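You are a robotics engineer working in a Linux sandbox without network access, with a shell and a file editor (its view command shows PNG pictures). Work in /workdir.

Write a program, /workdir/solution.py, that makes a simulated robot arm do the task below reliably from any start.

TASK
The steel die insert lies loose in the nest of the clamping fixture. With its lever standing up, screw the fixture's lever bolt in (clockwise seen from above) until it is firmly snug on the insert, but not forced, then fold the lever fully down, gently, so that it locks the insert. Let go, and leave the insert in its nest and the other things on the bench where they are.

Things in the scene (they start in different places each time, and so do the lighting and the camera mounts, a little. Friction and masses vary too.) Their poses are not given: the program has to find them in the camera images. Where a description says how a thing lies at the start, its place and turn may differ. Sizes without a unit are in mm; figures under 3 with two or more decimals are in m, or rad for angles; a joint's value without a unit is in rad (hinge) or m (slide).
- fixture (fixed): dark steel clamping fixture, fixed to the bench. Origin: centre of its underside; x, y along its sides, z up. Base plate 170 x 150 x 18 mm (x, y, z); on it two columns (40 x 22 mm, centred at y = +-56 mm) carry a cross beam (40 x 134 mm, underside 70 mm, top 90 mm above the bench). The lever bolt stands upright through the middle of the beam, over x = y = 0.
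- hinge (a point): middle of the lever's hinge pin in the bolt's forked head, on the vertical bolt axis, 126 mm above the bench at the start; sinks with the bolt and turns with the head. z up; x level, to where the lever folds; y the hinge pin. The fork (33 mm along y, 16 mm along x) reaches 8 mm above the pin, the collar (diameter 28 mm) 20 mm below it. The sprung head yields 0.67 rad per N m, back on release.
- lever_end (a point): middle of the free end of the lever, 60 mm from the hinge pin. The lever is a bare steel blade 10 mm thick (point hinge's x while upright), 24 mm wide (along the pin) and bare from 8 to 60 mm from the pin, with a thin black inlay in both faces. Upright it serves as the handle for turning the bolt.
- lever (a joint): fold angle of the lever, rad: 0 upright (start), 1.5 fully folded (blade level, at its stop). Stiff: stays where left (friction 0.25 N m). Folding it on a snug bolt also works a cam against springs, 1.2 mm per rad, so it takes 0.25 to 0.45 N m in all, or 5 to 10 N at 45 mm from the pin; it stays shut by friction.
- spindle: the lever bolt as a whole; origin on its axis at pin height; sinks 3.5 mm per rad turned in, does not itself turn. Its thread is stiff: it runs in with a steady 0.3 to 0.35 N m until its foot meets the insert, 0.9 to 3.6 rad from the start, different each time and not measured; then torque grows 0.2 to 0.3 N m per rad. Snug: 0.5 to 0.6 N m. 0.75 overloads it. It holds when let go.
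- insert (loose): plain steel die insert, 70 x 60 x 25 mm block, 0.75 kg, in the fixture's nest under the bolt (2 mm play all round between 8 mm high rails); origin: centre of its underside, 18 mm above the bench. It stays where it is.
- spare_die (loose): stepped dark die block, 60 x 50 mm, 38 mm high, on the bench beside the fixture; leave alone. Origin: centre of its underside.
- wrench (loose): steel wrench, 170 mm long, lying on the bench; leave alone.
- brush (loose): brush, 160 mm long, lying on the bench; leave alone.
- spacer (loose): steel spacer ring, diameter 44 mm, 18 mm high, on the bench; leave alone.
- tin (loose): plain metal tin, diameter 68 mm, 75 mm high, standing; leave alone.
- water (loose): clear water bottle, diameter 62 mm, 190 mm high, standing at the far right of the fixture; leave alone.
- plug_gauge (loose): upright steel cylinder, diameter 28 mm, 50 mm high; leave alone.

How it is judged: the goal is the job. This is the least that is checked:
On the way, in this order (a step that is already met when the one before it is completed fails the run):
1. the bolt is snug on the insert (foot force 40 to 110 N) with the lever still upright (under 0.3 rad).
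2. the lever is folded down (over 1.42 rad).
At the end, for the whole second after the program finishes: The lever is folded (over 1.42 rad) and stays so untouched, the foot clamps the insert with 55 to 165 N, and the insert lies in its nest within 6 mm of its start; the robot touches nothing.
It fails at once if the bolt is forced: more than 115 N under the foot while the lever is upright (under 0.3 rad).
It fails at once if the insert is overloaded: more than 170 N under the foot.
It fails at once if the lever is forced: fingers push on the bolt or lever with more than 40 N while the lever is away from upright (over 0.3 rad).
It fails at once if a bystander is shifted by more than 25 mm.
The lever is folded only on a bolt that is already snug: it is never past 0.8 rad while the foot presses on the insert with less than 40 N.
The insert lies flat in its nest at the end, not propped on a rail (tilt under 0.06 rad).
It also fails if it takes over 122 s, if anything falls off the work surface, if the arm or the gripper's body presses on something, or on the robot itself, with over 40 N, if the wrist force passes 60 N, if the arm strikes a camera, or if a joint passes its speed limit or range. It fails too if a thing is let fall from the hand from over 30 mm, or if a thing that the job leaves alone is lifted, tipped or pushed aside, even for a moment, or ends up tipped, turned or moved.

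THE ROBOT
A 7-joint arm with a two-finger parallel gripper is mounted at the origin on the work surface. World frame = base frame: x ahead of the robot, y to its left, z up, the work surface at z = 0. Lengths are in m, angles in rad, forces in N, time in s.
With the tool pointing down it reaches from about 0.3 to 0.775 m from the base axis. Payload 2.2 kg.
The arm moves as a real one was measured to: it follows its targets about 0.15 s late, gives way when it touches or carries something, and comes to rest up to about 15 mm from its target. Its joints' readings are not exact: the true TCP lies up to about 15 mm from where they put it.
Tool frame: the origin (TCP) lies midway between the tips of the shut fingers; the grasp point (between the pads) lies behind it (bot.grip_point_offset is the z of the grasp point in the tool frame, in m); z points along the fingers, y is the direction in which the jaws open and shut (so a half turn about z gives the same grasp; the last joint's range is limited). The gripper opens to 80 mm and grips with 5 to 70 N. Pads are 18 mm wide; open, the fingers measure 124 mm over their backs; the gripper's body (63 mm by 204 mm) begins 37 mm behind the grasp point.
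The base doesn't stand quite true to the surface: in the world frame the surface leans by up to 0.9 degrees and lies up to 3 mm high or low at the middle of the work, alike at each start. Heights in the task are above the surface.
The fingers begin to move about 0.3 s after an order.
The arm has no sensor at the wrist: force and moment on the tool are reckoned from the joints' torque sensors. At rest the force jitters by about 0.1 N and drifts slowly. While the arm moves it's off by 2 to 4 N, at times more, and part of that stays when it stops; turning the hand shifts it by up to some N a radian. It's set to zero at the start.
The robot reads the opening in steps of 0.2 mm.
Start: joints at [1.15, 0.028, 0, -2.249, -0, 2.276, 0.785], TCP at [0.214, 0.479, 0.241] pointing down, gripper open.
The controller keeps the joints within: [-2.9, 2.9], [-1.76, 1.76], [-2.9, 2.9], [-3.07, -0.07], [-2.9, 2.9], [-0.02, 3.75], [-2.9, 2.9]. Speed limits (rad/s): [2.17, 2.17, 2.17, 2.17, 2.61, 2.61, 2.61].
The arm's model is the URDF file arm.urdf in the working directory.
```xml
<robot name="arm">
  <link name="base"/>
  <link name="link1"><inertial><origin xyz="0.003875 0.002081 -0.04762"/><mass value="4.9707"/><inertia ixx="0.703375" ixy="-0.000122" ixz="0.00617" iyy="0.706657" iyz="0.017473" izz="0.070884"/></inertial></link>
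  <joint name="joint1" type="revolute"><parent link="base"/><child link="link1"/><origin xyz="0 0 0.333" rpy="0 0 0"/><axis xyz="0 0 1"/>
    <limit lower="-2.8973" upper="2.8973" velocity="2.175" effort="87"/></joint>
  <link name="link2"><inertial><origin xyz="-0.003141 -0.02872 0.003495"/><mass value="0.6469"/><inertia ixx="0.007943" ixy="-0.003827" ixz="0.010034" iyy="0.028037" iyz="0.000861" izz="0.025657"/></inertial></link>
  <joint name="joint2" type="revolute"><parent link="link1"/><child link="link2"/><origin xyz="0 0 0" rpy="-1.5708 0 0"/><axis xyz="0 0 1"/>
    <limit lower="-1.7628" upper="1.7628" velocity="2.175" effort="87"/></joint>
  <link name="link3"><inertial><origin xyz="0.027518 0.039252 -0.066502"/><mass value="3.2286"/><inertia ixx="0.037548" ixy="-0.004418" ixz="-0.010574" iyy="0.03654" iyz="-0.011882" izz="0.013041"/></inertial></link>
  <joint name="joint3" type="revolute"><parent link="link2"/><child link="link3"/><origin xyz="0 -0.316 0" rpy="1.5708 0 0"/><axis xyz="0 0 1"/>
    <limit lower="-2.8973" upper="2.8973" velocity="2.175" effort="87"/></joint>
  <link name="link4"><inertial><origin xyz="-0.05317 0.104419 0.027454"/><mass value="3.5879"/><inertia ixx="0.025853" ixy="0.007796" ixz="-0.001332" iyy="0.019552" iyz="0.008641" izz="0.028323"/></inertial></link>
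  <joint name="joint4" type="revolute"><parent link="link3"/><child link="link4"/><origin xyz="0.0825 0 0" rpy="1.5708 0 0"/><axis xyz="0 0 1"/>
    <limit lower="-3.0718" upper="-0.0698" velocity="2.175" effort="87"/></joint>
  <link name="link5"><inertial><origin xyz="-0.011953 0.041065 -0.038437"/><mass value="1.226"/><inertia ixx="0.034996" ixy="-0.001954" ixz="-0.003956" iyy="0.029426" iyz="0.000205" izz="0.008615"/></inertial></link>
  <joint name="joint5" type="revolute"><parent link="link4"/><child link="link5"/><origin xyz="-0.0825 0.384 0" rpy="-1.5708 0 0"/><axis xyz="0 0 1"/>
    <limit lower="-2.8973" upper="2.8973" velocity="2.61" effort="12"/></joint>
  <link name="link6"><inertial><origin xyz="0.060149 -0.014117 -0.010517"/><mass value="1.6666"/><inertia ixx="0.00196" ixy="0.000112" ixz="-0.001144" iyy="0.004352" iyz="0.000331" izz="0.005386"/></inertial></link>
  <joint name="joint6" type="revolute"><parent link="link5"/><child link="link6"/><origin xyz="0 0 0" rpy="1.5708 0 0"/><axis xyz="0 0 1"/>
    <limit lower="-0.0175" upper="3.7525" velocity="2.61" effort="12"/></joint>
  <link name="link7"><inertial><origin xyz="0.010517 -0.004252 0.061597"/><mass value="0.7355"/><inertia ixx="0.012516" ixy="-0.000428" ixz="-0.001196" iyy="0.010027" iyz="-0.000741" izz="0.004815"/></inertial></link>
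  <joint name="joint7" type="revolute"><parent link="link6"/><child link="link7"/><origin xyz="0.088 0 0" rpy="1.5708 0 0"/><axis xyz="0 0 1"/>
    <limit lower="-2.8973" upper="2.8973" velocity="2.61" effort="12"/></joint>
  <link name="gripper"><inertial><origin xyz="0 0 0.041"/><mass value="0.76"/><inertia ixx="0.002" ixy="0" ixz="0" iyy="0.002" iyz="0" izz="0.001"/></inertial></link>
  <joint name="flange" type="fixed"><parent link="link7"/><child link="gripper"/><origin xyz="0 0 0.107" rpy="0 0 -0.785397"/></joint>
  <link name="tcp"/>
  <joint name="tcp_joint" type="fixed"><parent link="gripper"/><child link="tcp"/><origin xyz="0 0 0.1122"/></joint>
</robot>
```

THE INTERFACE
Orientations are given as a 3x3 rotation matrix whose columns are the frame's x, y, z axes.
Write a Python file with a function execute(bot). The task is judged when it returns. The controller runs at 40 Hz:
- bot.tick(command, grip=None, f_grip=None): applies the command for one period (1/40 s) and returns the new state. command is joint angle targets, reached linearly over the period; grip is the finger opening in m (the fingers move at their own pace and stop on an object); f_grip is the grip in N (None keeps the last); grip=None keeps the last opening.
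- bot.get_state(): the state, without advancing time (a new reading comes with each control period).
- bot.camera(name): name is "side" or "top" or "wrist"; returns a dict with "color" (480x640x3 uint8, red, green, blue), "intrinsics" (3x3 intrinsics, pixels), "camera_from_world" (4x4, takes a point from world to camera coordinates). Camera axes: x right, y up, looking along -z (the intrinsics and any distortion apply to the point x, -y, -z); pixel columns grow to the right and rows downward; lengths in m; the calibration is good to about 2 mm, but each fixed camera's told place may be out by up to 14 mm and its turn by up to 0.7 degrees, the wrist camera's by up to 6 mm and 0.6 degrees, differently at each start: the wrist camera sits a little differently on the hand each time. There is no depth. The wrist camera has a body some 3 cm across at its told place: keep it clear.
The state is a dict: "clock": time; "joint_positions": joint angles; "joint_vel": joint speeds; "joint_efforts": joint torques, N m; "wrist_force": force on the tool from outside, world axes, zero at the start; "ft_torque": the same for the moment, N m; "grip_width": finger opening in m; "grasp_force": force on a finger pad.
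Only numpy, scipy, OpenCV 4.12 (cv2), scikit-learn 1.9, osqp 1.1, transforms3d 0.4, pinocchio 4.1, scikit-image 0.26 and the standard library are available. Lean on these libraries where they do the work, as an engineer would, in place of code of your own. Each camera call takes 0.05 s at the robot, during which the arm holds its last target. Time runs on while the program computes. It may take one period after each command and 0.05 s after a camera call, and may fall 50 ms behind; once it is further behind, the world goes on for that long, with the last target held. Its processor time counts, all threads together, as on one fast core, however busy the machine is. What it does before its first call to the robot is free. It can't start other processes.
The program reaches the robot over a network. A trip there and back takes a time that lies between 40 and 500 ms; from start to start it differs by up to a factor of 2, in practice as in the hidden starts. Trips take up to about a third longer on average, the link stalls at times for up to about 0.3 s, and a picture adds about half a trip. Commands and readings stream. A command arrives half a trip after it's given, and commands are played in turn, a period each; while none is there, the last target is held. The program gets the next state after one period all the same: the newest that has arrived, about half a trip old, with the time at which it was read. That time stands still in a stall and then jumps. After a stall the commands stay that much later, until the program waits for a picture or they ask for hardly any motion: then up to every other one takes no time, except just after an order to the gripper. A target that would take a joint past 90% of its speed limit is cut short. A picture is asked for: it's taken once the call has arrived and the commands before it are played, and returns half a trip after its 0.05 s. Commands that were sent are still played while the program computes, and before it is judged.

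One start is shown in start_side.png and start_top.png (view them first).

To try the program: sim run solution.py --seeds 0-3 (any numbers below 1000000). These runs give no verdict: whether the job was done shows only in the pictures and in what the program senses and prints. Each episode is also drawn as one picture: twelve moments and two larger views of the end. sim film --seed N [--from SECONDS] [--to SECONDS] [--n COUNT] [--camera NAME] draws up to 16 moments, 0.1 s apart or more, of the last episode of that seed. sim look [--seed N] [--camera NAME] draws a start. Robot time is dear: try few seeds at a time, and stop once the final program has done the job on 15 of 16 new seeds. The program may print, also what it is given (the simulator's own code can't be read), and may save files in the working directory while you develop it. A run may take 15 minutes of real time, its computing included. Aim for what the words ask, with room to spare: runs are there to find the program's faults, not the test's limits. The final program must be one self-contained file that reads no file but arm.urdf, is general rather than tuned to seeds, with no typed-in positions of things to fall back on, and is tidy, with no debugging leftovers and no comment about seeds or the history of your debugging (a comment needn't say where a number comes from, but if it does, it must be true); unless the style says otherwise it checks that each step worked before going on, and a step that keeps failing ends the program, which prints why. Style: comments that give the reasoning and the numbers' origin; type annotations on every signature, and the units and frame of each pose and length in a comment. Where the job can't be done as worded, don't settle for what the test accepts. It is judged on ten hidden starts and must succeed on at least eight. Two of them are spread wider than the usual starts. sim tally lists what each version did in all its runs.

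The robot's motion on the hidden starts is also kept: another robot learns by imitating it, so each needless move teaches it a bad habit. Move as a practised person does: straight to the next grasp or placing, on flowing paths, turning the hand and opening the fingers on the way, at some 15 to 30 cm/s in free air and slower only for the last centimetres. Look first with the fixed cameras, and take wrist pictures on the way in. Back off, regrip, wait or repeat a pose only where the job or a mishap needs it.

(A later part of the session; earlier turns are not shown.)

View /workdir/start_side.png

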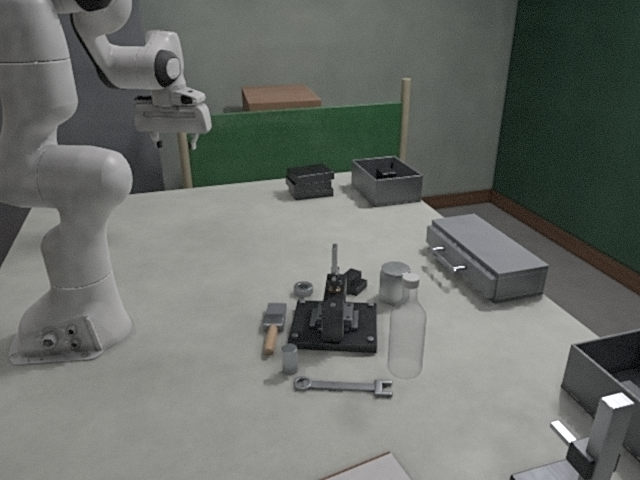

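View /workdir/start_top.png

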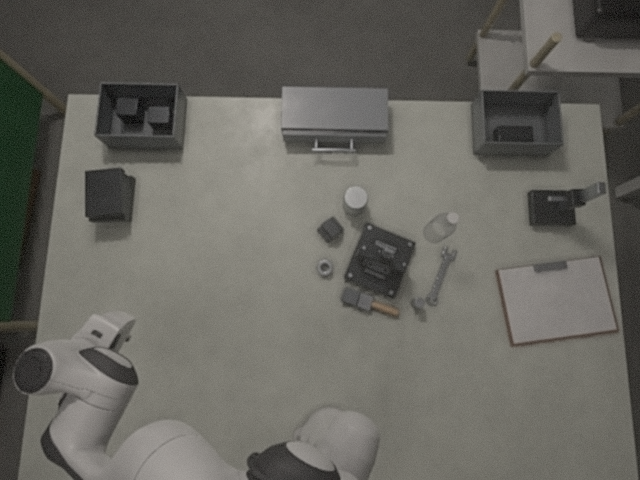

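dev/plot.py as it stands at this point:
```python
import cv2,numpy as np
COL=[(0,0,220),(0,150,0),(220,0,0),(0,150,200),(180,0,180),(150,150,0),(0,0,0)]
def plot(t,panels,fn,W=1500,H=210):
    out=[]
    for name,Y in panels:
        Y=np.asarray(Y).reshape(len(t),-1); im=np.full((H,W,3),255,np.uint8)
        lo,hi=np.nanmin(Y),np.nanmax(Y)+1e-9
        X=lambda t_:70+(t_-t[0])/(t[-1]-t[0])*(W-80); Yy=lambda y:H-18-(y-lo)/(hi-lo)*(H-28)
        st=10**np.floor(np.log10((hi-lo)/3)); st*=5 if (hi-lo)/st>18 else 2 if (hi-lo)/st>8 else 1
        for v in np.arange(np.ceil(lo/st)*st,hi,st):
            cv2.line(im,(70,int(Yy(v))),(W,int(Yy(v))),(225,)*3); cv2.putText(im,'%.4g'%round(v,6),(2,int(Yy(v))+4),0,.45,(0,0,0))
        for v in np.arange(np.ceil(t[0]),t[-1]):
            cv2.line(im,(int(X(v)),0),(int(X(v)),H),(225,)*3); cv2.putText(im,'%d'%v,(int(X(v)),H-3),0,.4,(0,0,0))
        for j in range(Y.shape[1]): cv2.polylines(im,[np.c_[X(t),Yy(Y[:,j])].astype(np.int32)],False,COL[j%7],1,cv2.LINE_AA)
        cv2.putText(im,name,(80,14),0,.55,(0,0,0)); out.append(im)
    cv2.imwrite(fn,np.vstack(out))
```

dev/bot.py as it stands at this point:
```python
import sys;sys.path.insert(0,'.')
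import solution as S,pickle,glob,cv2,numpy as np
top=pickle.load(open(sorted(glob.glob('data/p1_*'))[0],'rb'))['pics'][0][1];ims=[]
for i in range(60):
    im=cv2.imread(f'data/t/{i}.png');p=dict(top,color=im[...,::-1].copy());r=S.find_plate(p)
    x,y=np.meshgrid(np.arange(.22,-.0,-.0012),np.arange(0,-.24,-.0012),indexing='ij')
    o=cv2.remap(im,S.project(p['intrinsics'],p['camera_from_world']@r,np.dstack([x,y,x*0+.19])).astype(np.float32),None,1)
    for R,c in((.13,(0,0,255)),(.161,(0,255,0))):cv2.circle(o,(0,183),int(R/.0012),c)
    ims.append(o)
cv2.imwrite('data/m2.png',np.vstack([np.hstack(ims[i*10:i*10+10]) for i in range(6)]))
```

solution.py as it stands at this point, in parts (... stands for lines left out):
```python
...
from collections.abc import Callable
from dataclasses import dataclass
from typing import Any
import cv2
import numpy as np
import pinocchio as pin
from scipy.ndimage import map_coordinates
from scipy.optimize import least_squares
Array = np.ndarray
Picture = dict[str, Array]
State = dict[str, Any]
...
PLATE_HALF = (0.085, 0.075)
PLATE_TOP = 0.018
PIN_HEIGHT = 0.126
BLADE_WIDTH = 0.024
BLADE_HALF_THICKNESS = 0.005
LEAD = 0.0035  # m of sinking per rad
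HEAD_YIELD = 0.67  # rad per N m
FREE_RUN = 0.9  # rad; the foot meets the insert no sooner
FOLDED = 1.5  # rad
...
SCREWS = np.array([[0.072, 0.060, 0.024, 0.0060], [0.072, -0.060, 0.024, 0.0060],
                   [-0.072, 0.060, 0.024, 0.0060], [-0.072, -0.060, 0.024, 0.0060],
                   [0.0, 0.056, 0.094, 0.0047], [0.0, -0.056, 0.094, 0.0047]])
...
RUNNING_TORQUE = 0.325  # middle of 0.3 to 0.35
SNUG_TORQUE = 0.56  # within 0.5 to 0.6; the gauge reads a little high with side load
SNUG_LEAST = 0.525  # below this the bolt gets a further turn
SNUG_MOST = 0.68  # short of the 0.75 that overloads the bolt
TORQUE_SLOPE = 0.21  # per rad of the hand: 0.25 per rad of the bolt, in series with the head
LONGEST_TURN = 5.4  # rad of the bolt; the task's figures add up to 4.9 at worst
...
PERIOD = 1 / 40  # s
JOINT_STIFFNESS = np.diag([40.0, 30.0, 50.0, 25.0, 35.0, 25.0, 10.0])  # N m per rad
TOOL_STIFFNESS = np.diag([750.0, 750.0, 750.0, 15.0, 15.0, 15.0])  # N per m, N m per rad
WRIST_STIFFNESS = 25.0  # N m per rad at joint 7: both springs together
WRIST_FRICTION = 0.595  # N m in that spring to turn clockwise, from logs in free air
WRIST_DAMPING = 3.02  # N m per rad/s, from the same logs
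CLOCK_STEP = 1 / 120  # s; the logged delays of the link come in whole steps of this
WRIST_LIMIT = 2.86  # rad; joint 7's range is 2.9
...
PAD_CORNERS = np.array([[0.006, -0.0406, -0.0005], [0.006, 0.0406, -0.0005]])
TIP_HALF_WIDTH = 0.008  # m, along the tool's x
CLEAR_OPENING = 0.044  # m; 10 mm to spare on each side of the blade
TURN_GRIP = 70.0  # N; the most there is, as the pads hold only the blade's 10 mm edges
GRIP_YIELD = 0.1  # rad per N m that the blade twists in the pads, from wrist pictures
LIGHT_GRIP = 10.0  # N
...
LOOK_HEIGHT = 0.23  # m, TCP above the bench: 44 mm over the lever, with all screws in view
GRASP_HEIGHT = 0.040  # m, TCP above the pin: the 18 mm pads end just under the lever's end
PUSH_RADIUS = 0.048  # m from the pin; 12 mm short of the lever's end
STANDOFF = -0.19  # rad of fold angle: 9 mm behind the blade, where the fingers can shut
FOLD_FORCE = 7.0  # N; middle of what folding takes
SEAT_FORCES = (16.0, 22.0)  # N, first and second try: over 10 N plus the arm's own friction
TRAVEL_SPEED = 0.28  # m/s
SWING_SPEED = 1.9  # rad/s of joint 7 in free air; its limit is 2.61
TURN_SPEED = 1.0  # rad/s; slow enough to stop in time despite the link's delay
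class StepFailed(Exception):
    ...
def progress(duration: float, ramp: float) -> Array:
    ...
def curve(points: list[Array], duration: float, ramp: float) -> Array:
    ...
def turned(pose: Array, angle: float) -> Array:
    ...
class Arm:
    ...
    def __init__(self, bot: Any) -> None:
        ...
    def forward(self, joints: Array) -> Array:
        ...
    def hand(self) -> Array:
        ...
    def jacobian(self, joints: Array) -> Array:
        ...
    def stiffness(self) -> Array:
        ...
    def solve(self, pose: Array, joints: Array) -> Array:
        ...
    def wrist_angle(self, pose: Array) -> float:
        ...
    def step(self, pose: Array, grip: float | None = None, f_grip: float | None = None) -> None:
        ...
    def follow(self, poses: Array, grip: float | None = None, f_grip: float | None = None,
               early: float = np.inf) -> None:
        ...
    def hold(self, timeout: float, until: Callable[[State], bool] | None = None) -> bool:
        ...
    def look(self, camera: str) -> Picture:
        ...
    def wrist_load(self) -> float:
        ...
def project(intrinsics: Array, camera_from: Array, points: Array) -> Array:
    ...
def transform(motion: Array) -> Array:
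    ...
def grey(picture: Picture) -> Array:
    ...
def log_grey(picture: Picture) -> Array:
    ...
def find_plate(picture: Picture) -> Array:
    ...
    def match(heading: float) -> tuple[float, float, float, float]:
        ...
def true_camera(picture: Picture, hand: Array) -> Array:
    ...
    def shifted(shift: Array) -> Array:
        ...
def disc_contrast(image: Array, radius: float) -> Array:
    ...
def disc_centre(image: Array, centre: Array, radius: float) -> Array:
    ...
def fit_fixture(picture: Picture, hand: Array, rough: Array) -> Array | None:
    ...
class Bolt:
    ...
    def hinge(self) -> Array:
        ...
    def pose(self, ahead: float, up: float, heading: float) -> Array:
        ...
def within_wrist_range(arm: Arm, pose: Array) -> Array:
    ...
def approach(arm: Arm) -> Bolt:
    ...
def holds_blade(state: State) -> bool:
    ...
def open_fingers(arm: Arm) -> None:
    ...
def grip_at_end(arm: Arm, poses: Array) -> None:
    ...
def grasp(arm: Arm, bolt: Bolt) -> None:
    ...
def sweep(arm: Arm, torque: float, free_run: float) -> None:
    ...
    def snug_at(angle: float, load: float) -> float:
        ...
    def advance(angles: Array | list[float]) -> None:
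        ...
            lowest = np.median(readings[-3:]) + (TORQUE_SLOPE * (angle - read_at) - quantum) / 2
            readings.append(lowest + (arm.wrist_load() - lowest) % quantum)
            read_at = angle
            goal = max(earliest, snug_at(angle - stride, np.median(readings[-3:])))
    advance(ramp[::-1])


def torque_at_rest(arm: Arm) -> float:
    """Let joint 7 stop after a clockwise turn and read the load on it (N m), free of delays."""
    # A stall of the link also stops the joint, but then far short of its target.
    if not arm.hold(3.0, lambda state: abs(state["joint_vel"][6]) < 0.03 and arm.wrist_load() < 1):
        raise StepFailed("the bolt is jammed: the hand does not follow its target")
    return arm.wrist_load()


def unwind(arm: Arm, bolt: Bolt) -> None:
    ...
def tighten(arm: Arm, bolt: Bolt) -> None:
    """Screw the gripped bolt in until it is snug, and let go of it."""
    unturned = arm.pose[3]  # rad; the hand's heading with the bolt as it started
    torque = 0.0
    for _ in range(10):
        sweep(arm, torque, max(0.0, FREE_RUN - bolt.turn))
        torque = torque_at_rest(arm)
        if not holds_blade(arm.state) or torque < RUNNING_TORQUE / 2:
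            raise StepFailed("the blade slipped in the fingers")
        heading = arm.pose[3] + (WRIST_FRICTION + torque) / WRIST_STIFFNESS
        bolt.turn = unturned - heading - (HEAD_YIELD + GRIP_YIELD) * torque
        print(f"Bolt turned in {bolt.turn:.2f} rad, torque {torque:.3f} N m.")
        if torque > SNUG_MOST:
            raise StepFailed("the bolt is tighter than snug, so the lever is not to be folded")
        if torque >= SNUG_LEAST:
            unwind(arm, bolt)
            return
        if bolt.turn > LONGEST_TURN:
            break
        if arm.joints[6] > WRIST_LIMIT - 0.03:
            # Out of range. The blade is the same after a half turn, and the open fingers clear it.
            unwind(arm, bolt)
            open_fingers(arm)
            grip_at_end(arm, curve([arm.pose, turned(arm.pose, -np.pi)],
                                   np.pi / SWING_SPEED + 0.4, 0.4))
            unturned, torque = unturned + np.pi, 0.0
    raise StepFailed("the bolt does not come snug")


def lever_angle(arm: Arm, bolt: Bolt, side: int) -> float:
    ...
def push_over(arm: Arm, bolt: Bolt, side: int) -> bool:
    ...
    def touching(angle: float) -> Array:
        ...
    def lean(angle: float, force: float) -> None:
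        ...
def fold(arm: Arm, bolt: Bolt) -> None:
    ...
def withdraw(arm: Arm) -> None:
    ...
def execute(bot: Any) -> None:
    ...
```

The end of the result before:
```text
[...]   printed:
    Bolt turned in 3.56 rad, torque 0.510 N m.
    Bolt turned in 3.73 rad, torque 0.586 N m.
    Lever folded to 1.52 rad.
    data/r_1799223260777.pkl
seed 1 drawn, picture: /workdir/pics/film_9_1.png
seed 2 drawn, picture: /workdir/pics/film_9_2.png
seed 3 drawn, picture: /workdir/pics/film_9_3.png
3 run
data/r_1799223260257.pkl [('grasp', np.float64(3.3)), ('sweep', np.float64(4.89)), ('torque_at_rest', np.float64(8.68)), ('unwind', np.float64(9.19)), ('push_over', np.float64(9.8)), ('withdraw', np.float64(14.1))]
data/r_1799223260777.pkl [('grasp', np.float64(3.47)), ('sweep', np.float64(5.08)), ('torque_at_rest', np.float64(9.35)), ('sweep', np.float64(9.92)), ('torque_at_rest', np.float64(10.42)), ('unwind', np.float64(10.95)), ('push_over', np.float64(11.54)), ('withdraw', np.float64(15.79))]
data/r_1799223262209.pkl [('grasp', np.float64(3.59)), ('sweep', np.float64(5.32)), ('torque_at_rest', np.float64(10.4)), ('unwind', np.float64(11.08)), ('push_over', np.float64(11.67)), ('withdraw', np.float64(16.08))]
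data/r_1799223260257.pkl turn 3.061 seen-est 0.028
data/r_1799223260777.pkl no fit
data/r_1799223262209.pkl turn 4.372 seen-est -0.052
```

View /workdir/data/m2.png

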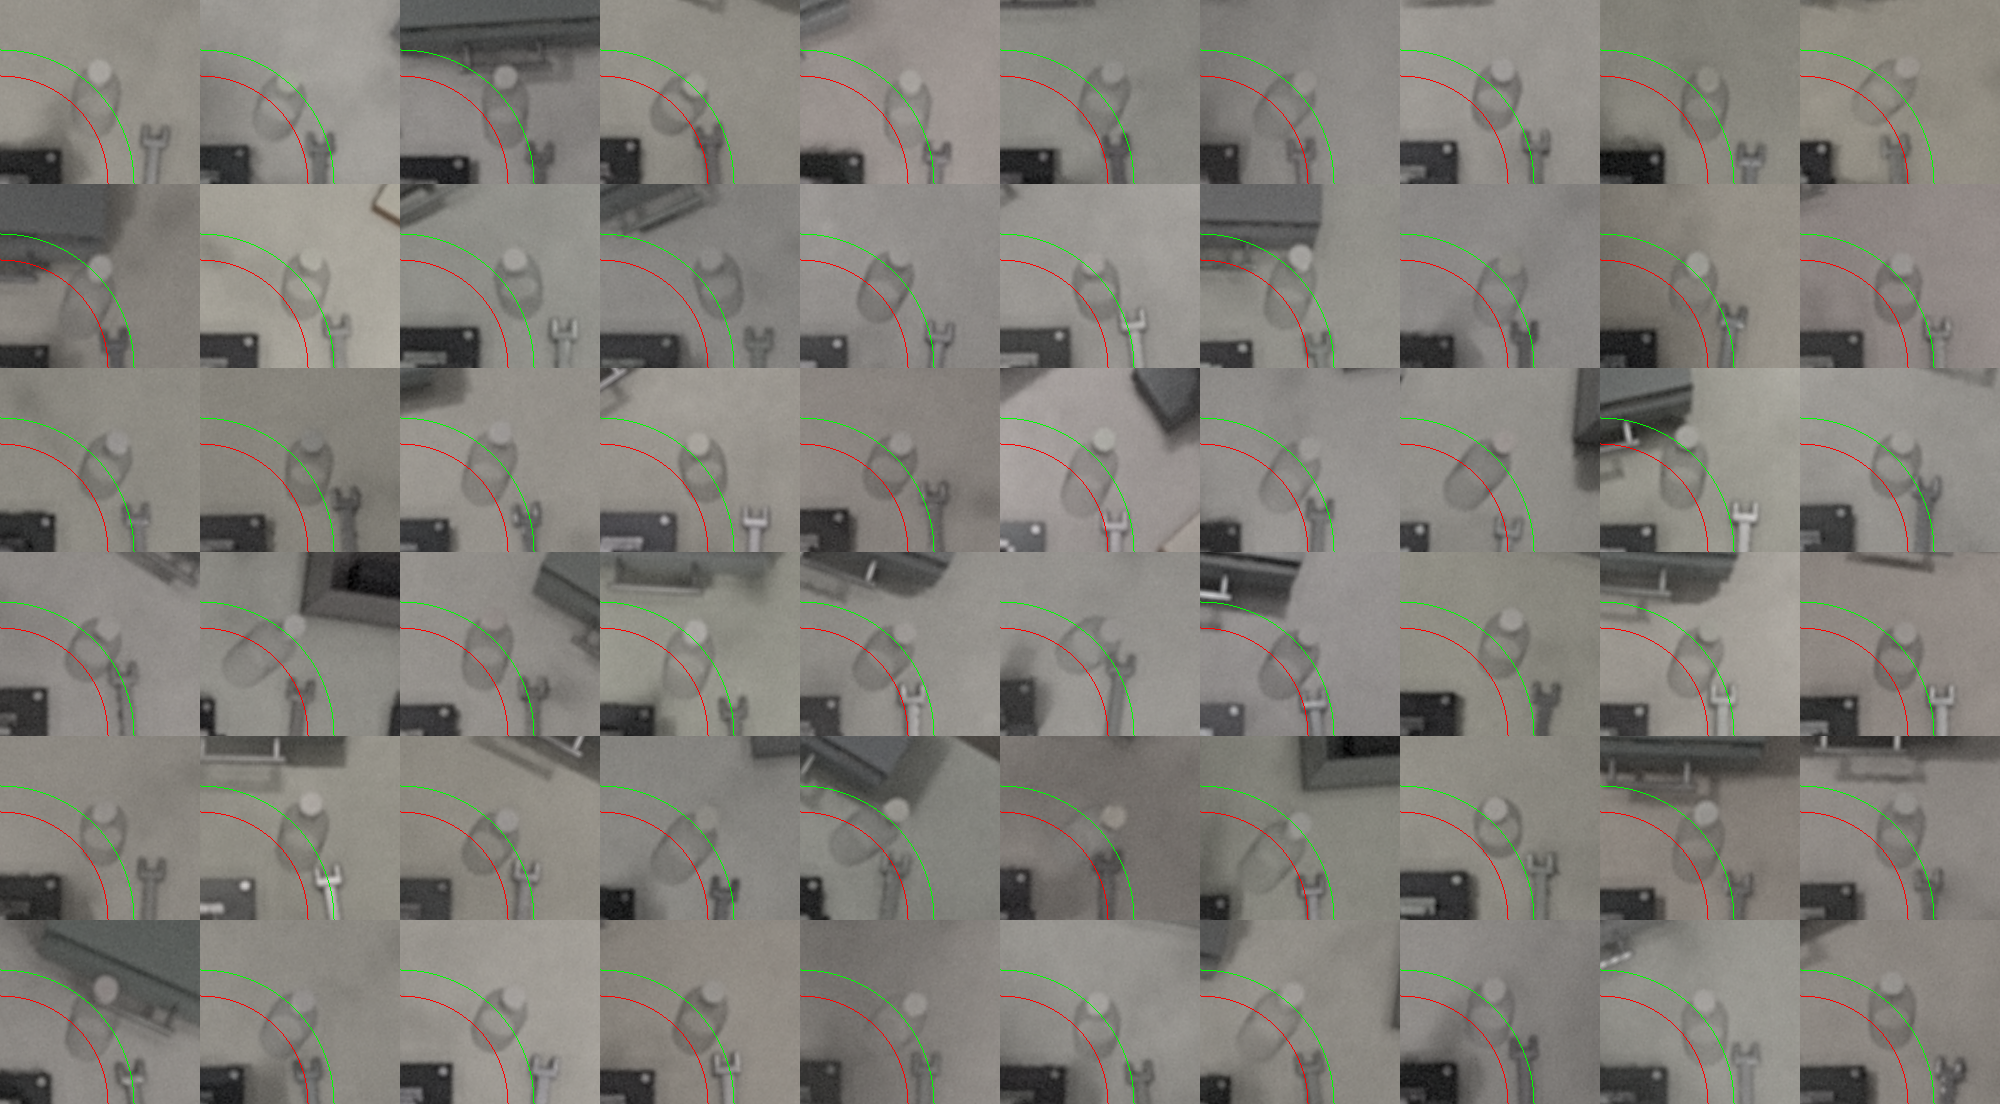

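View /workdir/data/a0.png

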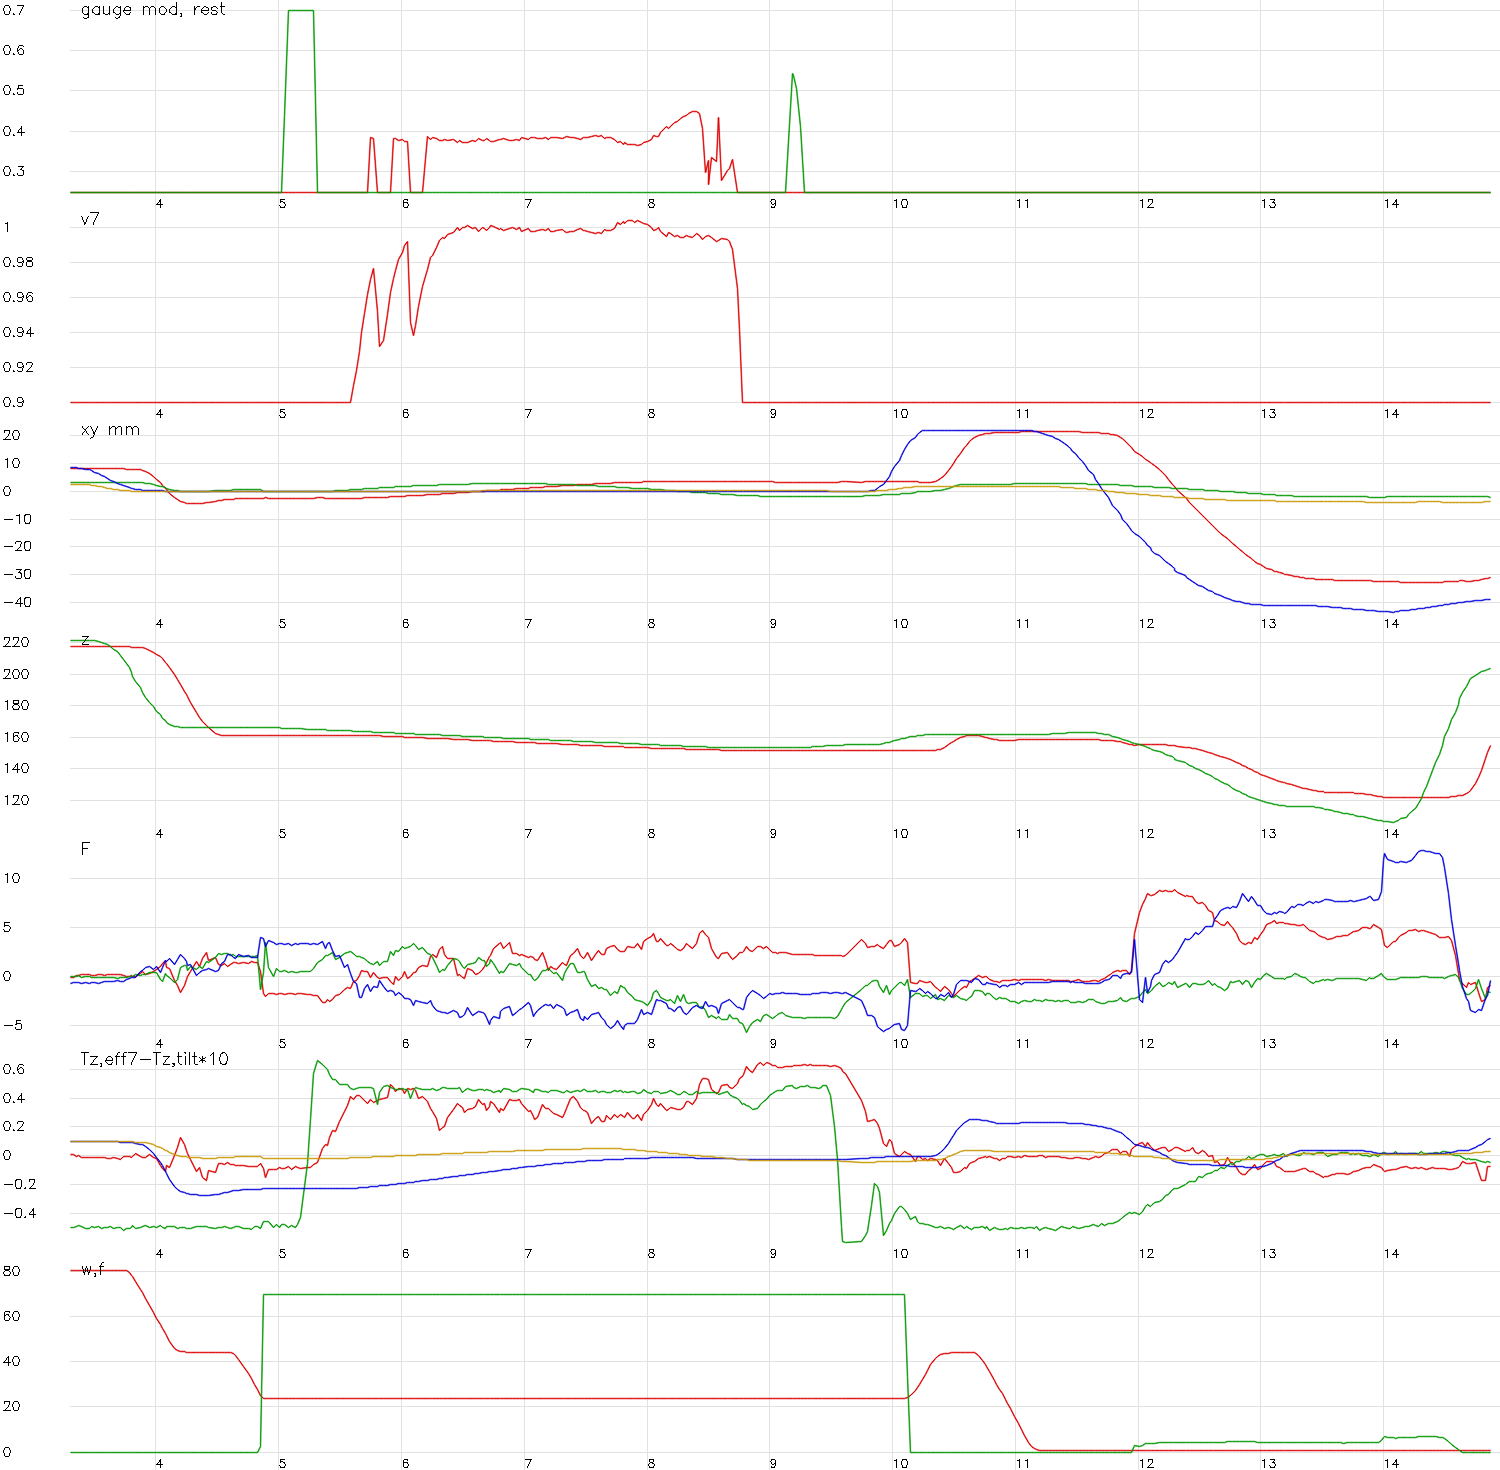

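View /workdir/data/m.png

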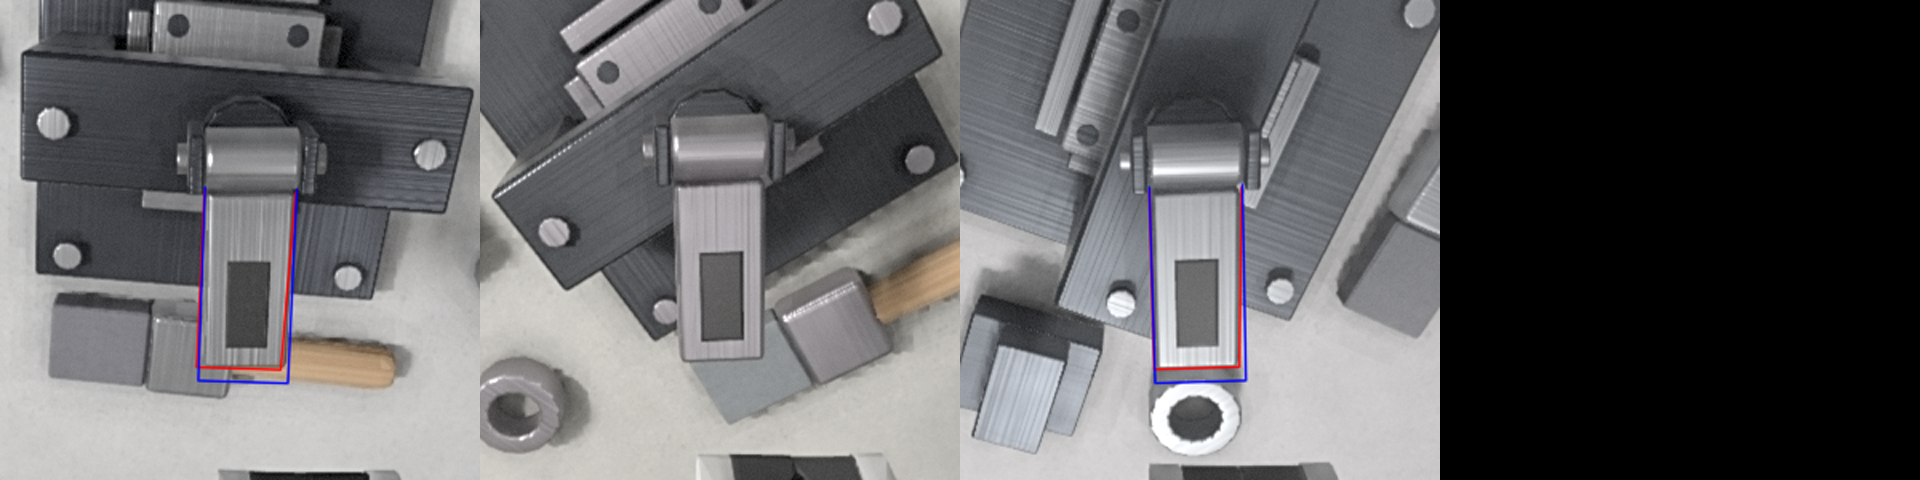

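```bash
cd /workdir; cat > dev/a6.py <<'E'
import sys;sys.path[:0]=['.','dev']
import solution as S,pickle,glob,numpy as np,cv2
np.set_printoptions(precision=3,suppress=True,linewidth=200)
class Fake:
    def get_state(s): return {'joint_positions':np.array([1.15,0.028,0,-2.249,0,2.276,.785])}
arm=S.Arm(Fake());im=np.full((900,1500,3),255,np.uint8)
from plot import COL
for y in np.arange(.25,.7,.05):cv2.line(im,(0,int(900-(y-.25)*2000)),(1500,int(900-(y-.25)*2000)),(200,)*3);cv2.putText(im,'%.2f'%y,(0,int(900-(y-.25)*2000)),0,.5,(0,0,0))
for k,f in enumerate(sorted(glob.glob('data/r_*'))[-int(sys.argv[1]):]):
    d=pickle.load(open(f,'rb'));L=d['log'];ev=d['ev'];R=[];rest=[];Fi=np.linalg.inv(d['fix']);P=[]
    for (n,a),(_,b) in zip(ev,ev[1:]):
        if n=='sweep':
            prev=R[-1][1] if R else .35
            for i in range(a+12,b-10):
                arm.joints,arm.state=L[i];s=arm.state
                if abs(s['joint_vel'][6]-1)<.03: prev=prev-.1+(arm.wrist_load()-prev+.1)%(25/120);R.append((s['joint_positions'][6],prev));P.append(np.r_[s['joint_positions'][6],(Fi@arm.hand())[:2,3]])
        if n=='torque_at_rest': arm.joints,arm.state=L[b-1];rest.append((arm.state['joint_positions'][6],arm.wrist_load()))
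    R=np.array(R);q0=L[dict(ev)['grasp']][0][6];P=np.array(P)
    for p in R:cv2.circle(im,(int((p[0]-q0)*270),int(900-(p[1]-.25)*2000)),2,COL[k%7],-1)
    for p in rest:cv2.circle(im,(int((p[0]-q0)*270),int(900-(p[1]-.25)*2000)),7,COL[k%7],2)
    A=np.vstack([np.c_[np.ones(len(P)),np.zeros(len(P)),np.cos(P[:,0]),np.sin(P[:,0])],np.c_[np.zeros(len(P)),np.ones(len(P)),-np.sin(P[:,0]),np.cos(P[:,0])]]);x=np.linalg.lstsq(A,np.r_[P[:,1],P[:,2]],rcond=None)[0]*1e3
    print(f,'base',np.median(R[:15,1]).round(3),np.array(rest).ravel(),'orbit centre',x[:2],'radius',np.hypot(*x[2:]).round(1),'at grasp',(Fi@arm.forward(L[ev[1][1]-12][1]['joint_positions']))[:3,3]*1e3)
cv2.imwrite('data/m2.png',im)
E
python dev/a6.py 4
```

View /workdir/data/m2.png

```text
data/r_1799223077538.pkl base 0.372 [1.738 0.56 ] orbit centre [0.221 0.185] radius 3.0 at grasp [ -3.138   0.703 162.259]
data/r_1799223260257.pkl base 0.381 [1.407 0.544] orbit centre [ 0.466 -0.434] radius 3.1 at grasp [ -2.953   0.38  161.113]
data/r_1799223260777.pkl base 0.362 [1.235 0.51  1.465 0.586] orbit centre [0.459 0.068] radius 3.5 at grasp [ -3.595   0.678 161.52 ]
data/r_1799223262209.pkl base 0.381 [1.951 0.529] orbit centre [0.117 0.568] radius 1.9 at grasp [ -2.138   2.857 160.988]
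```

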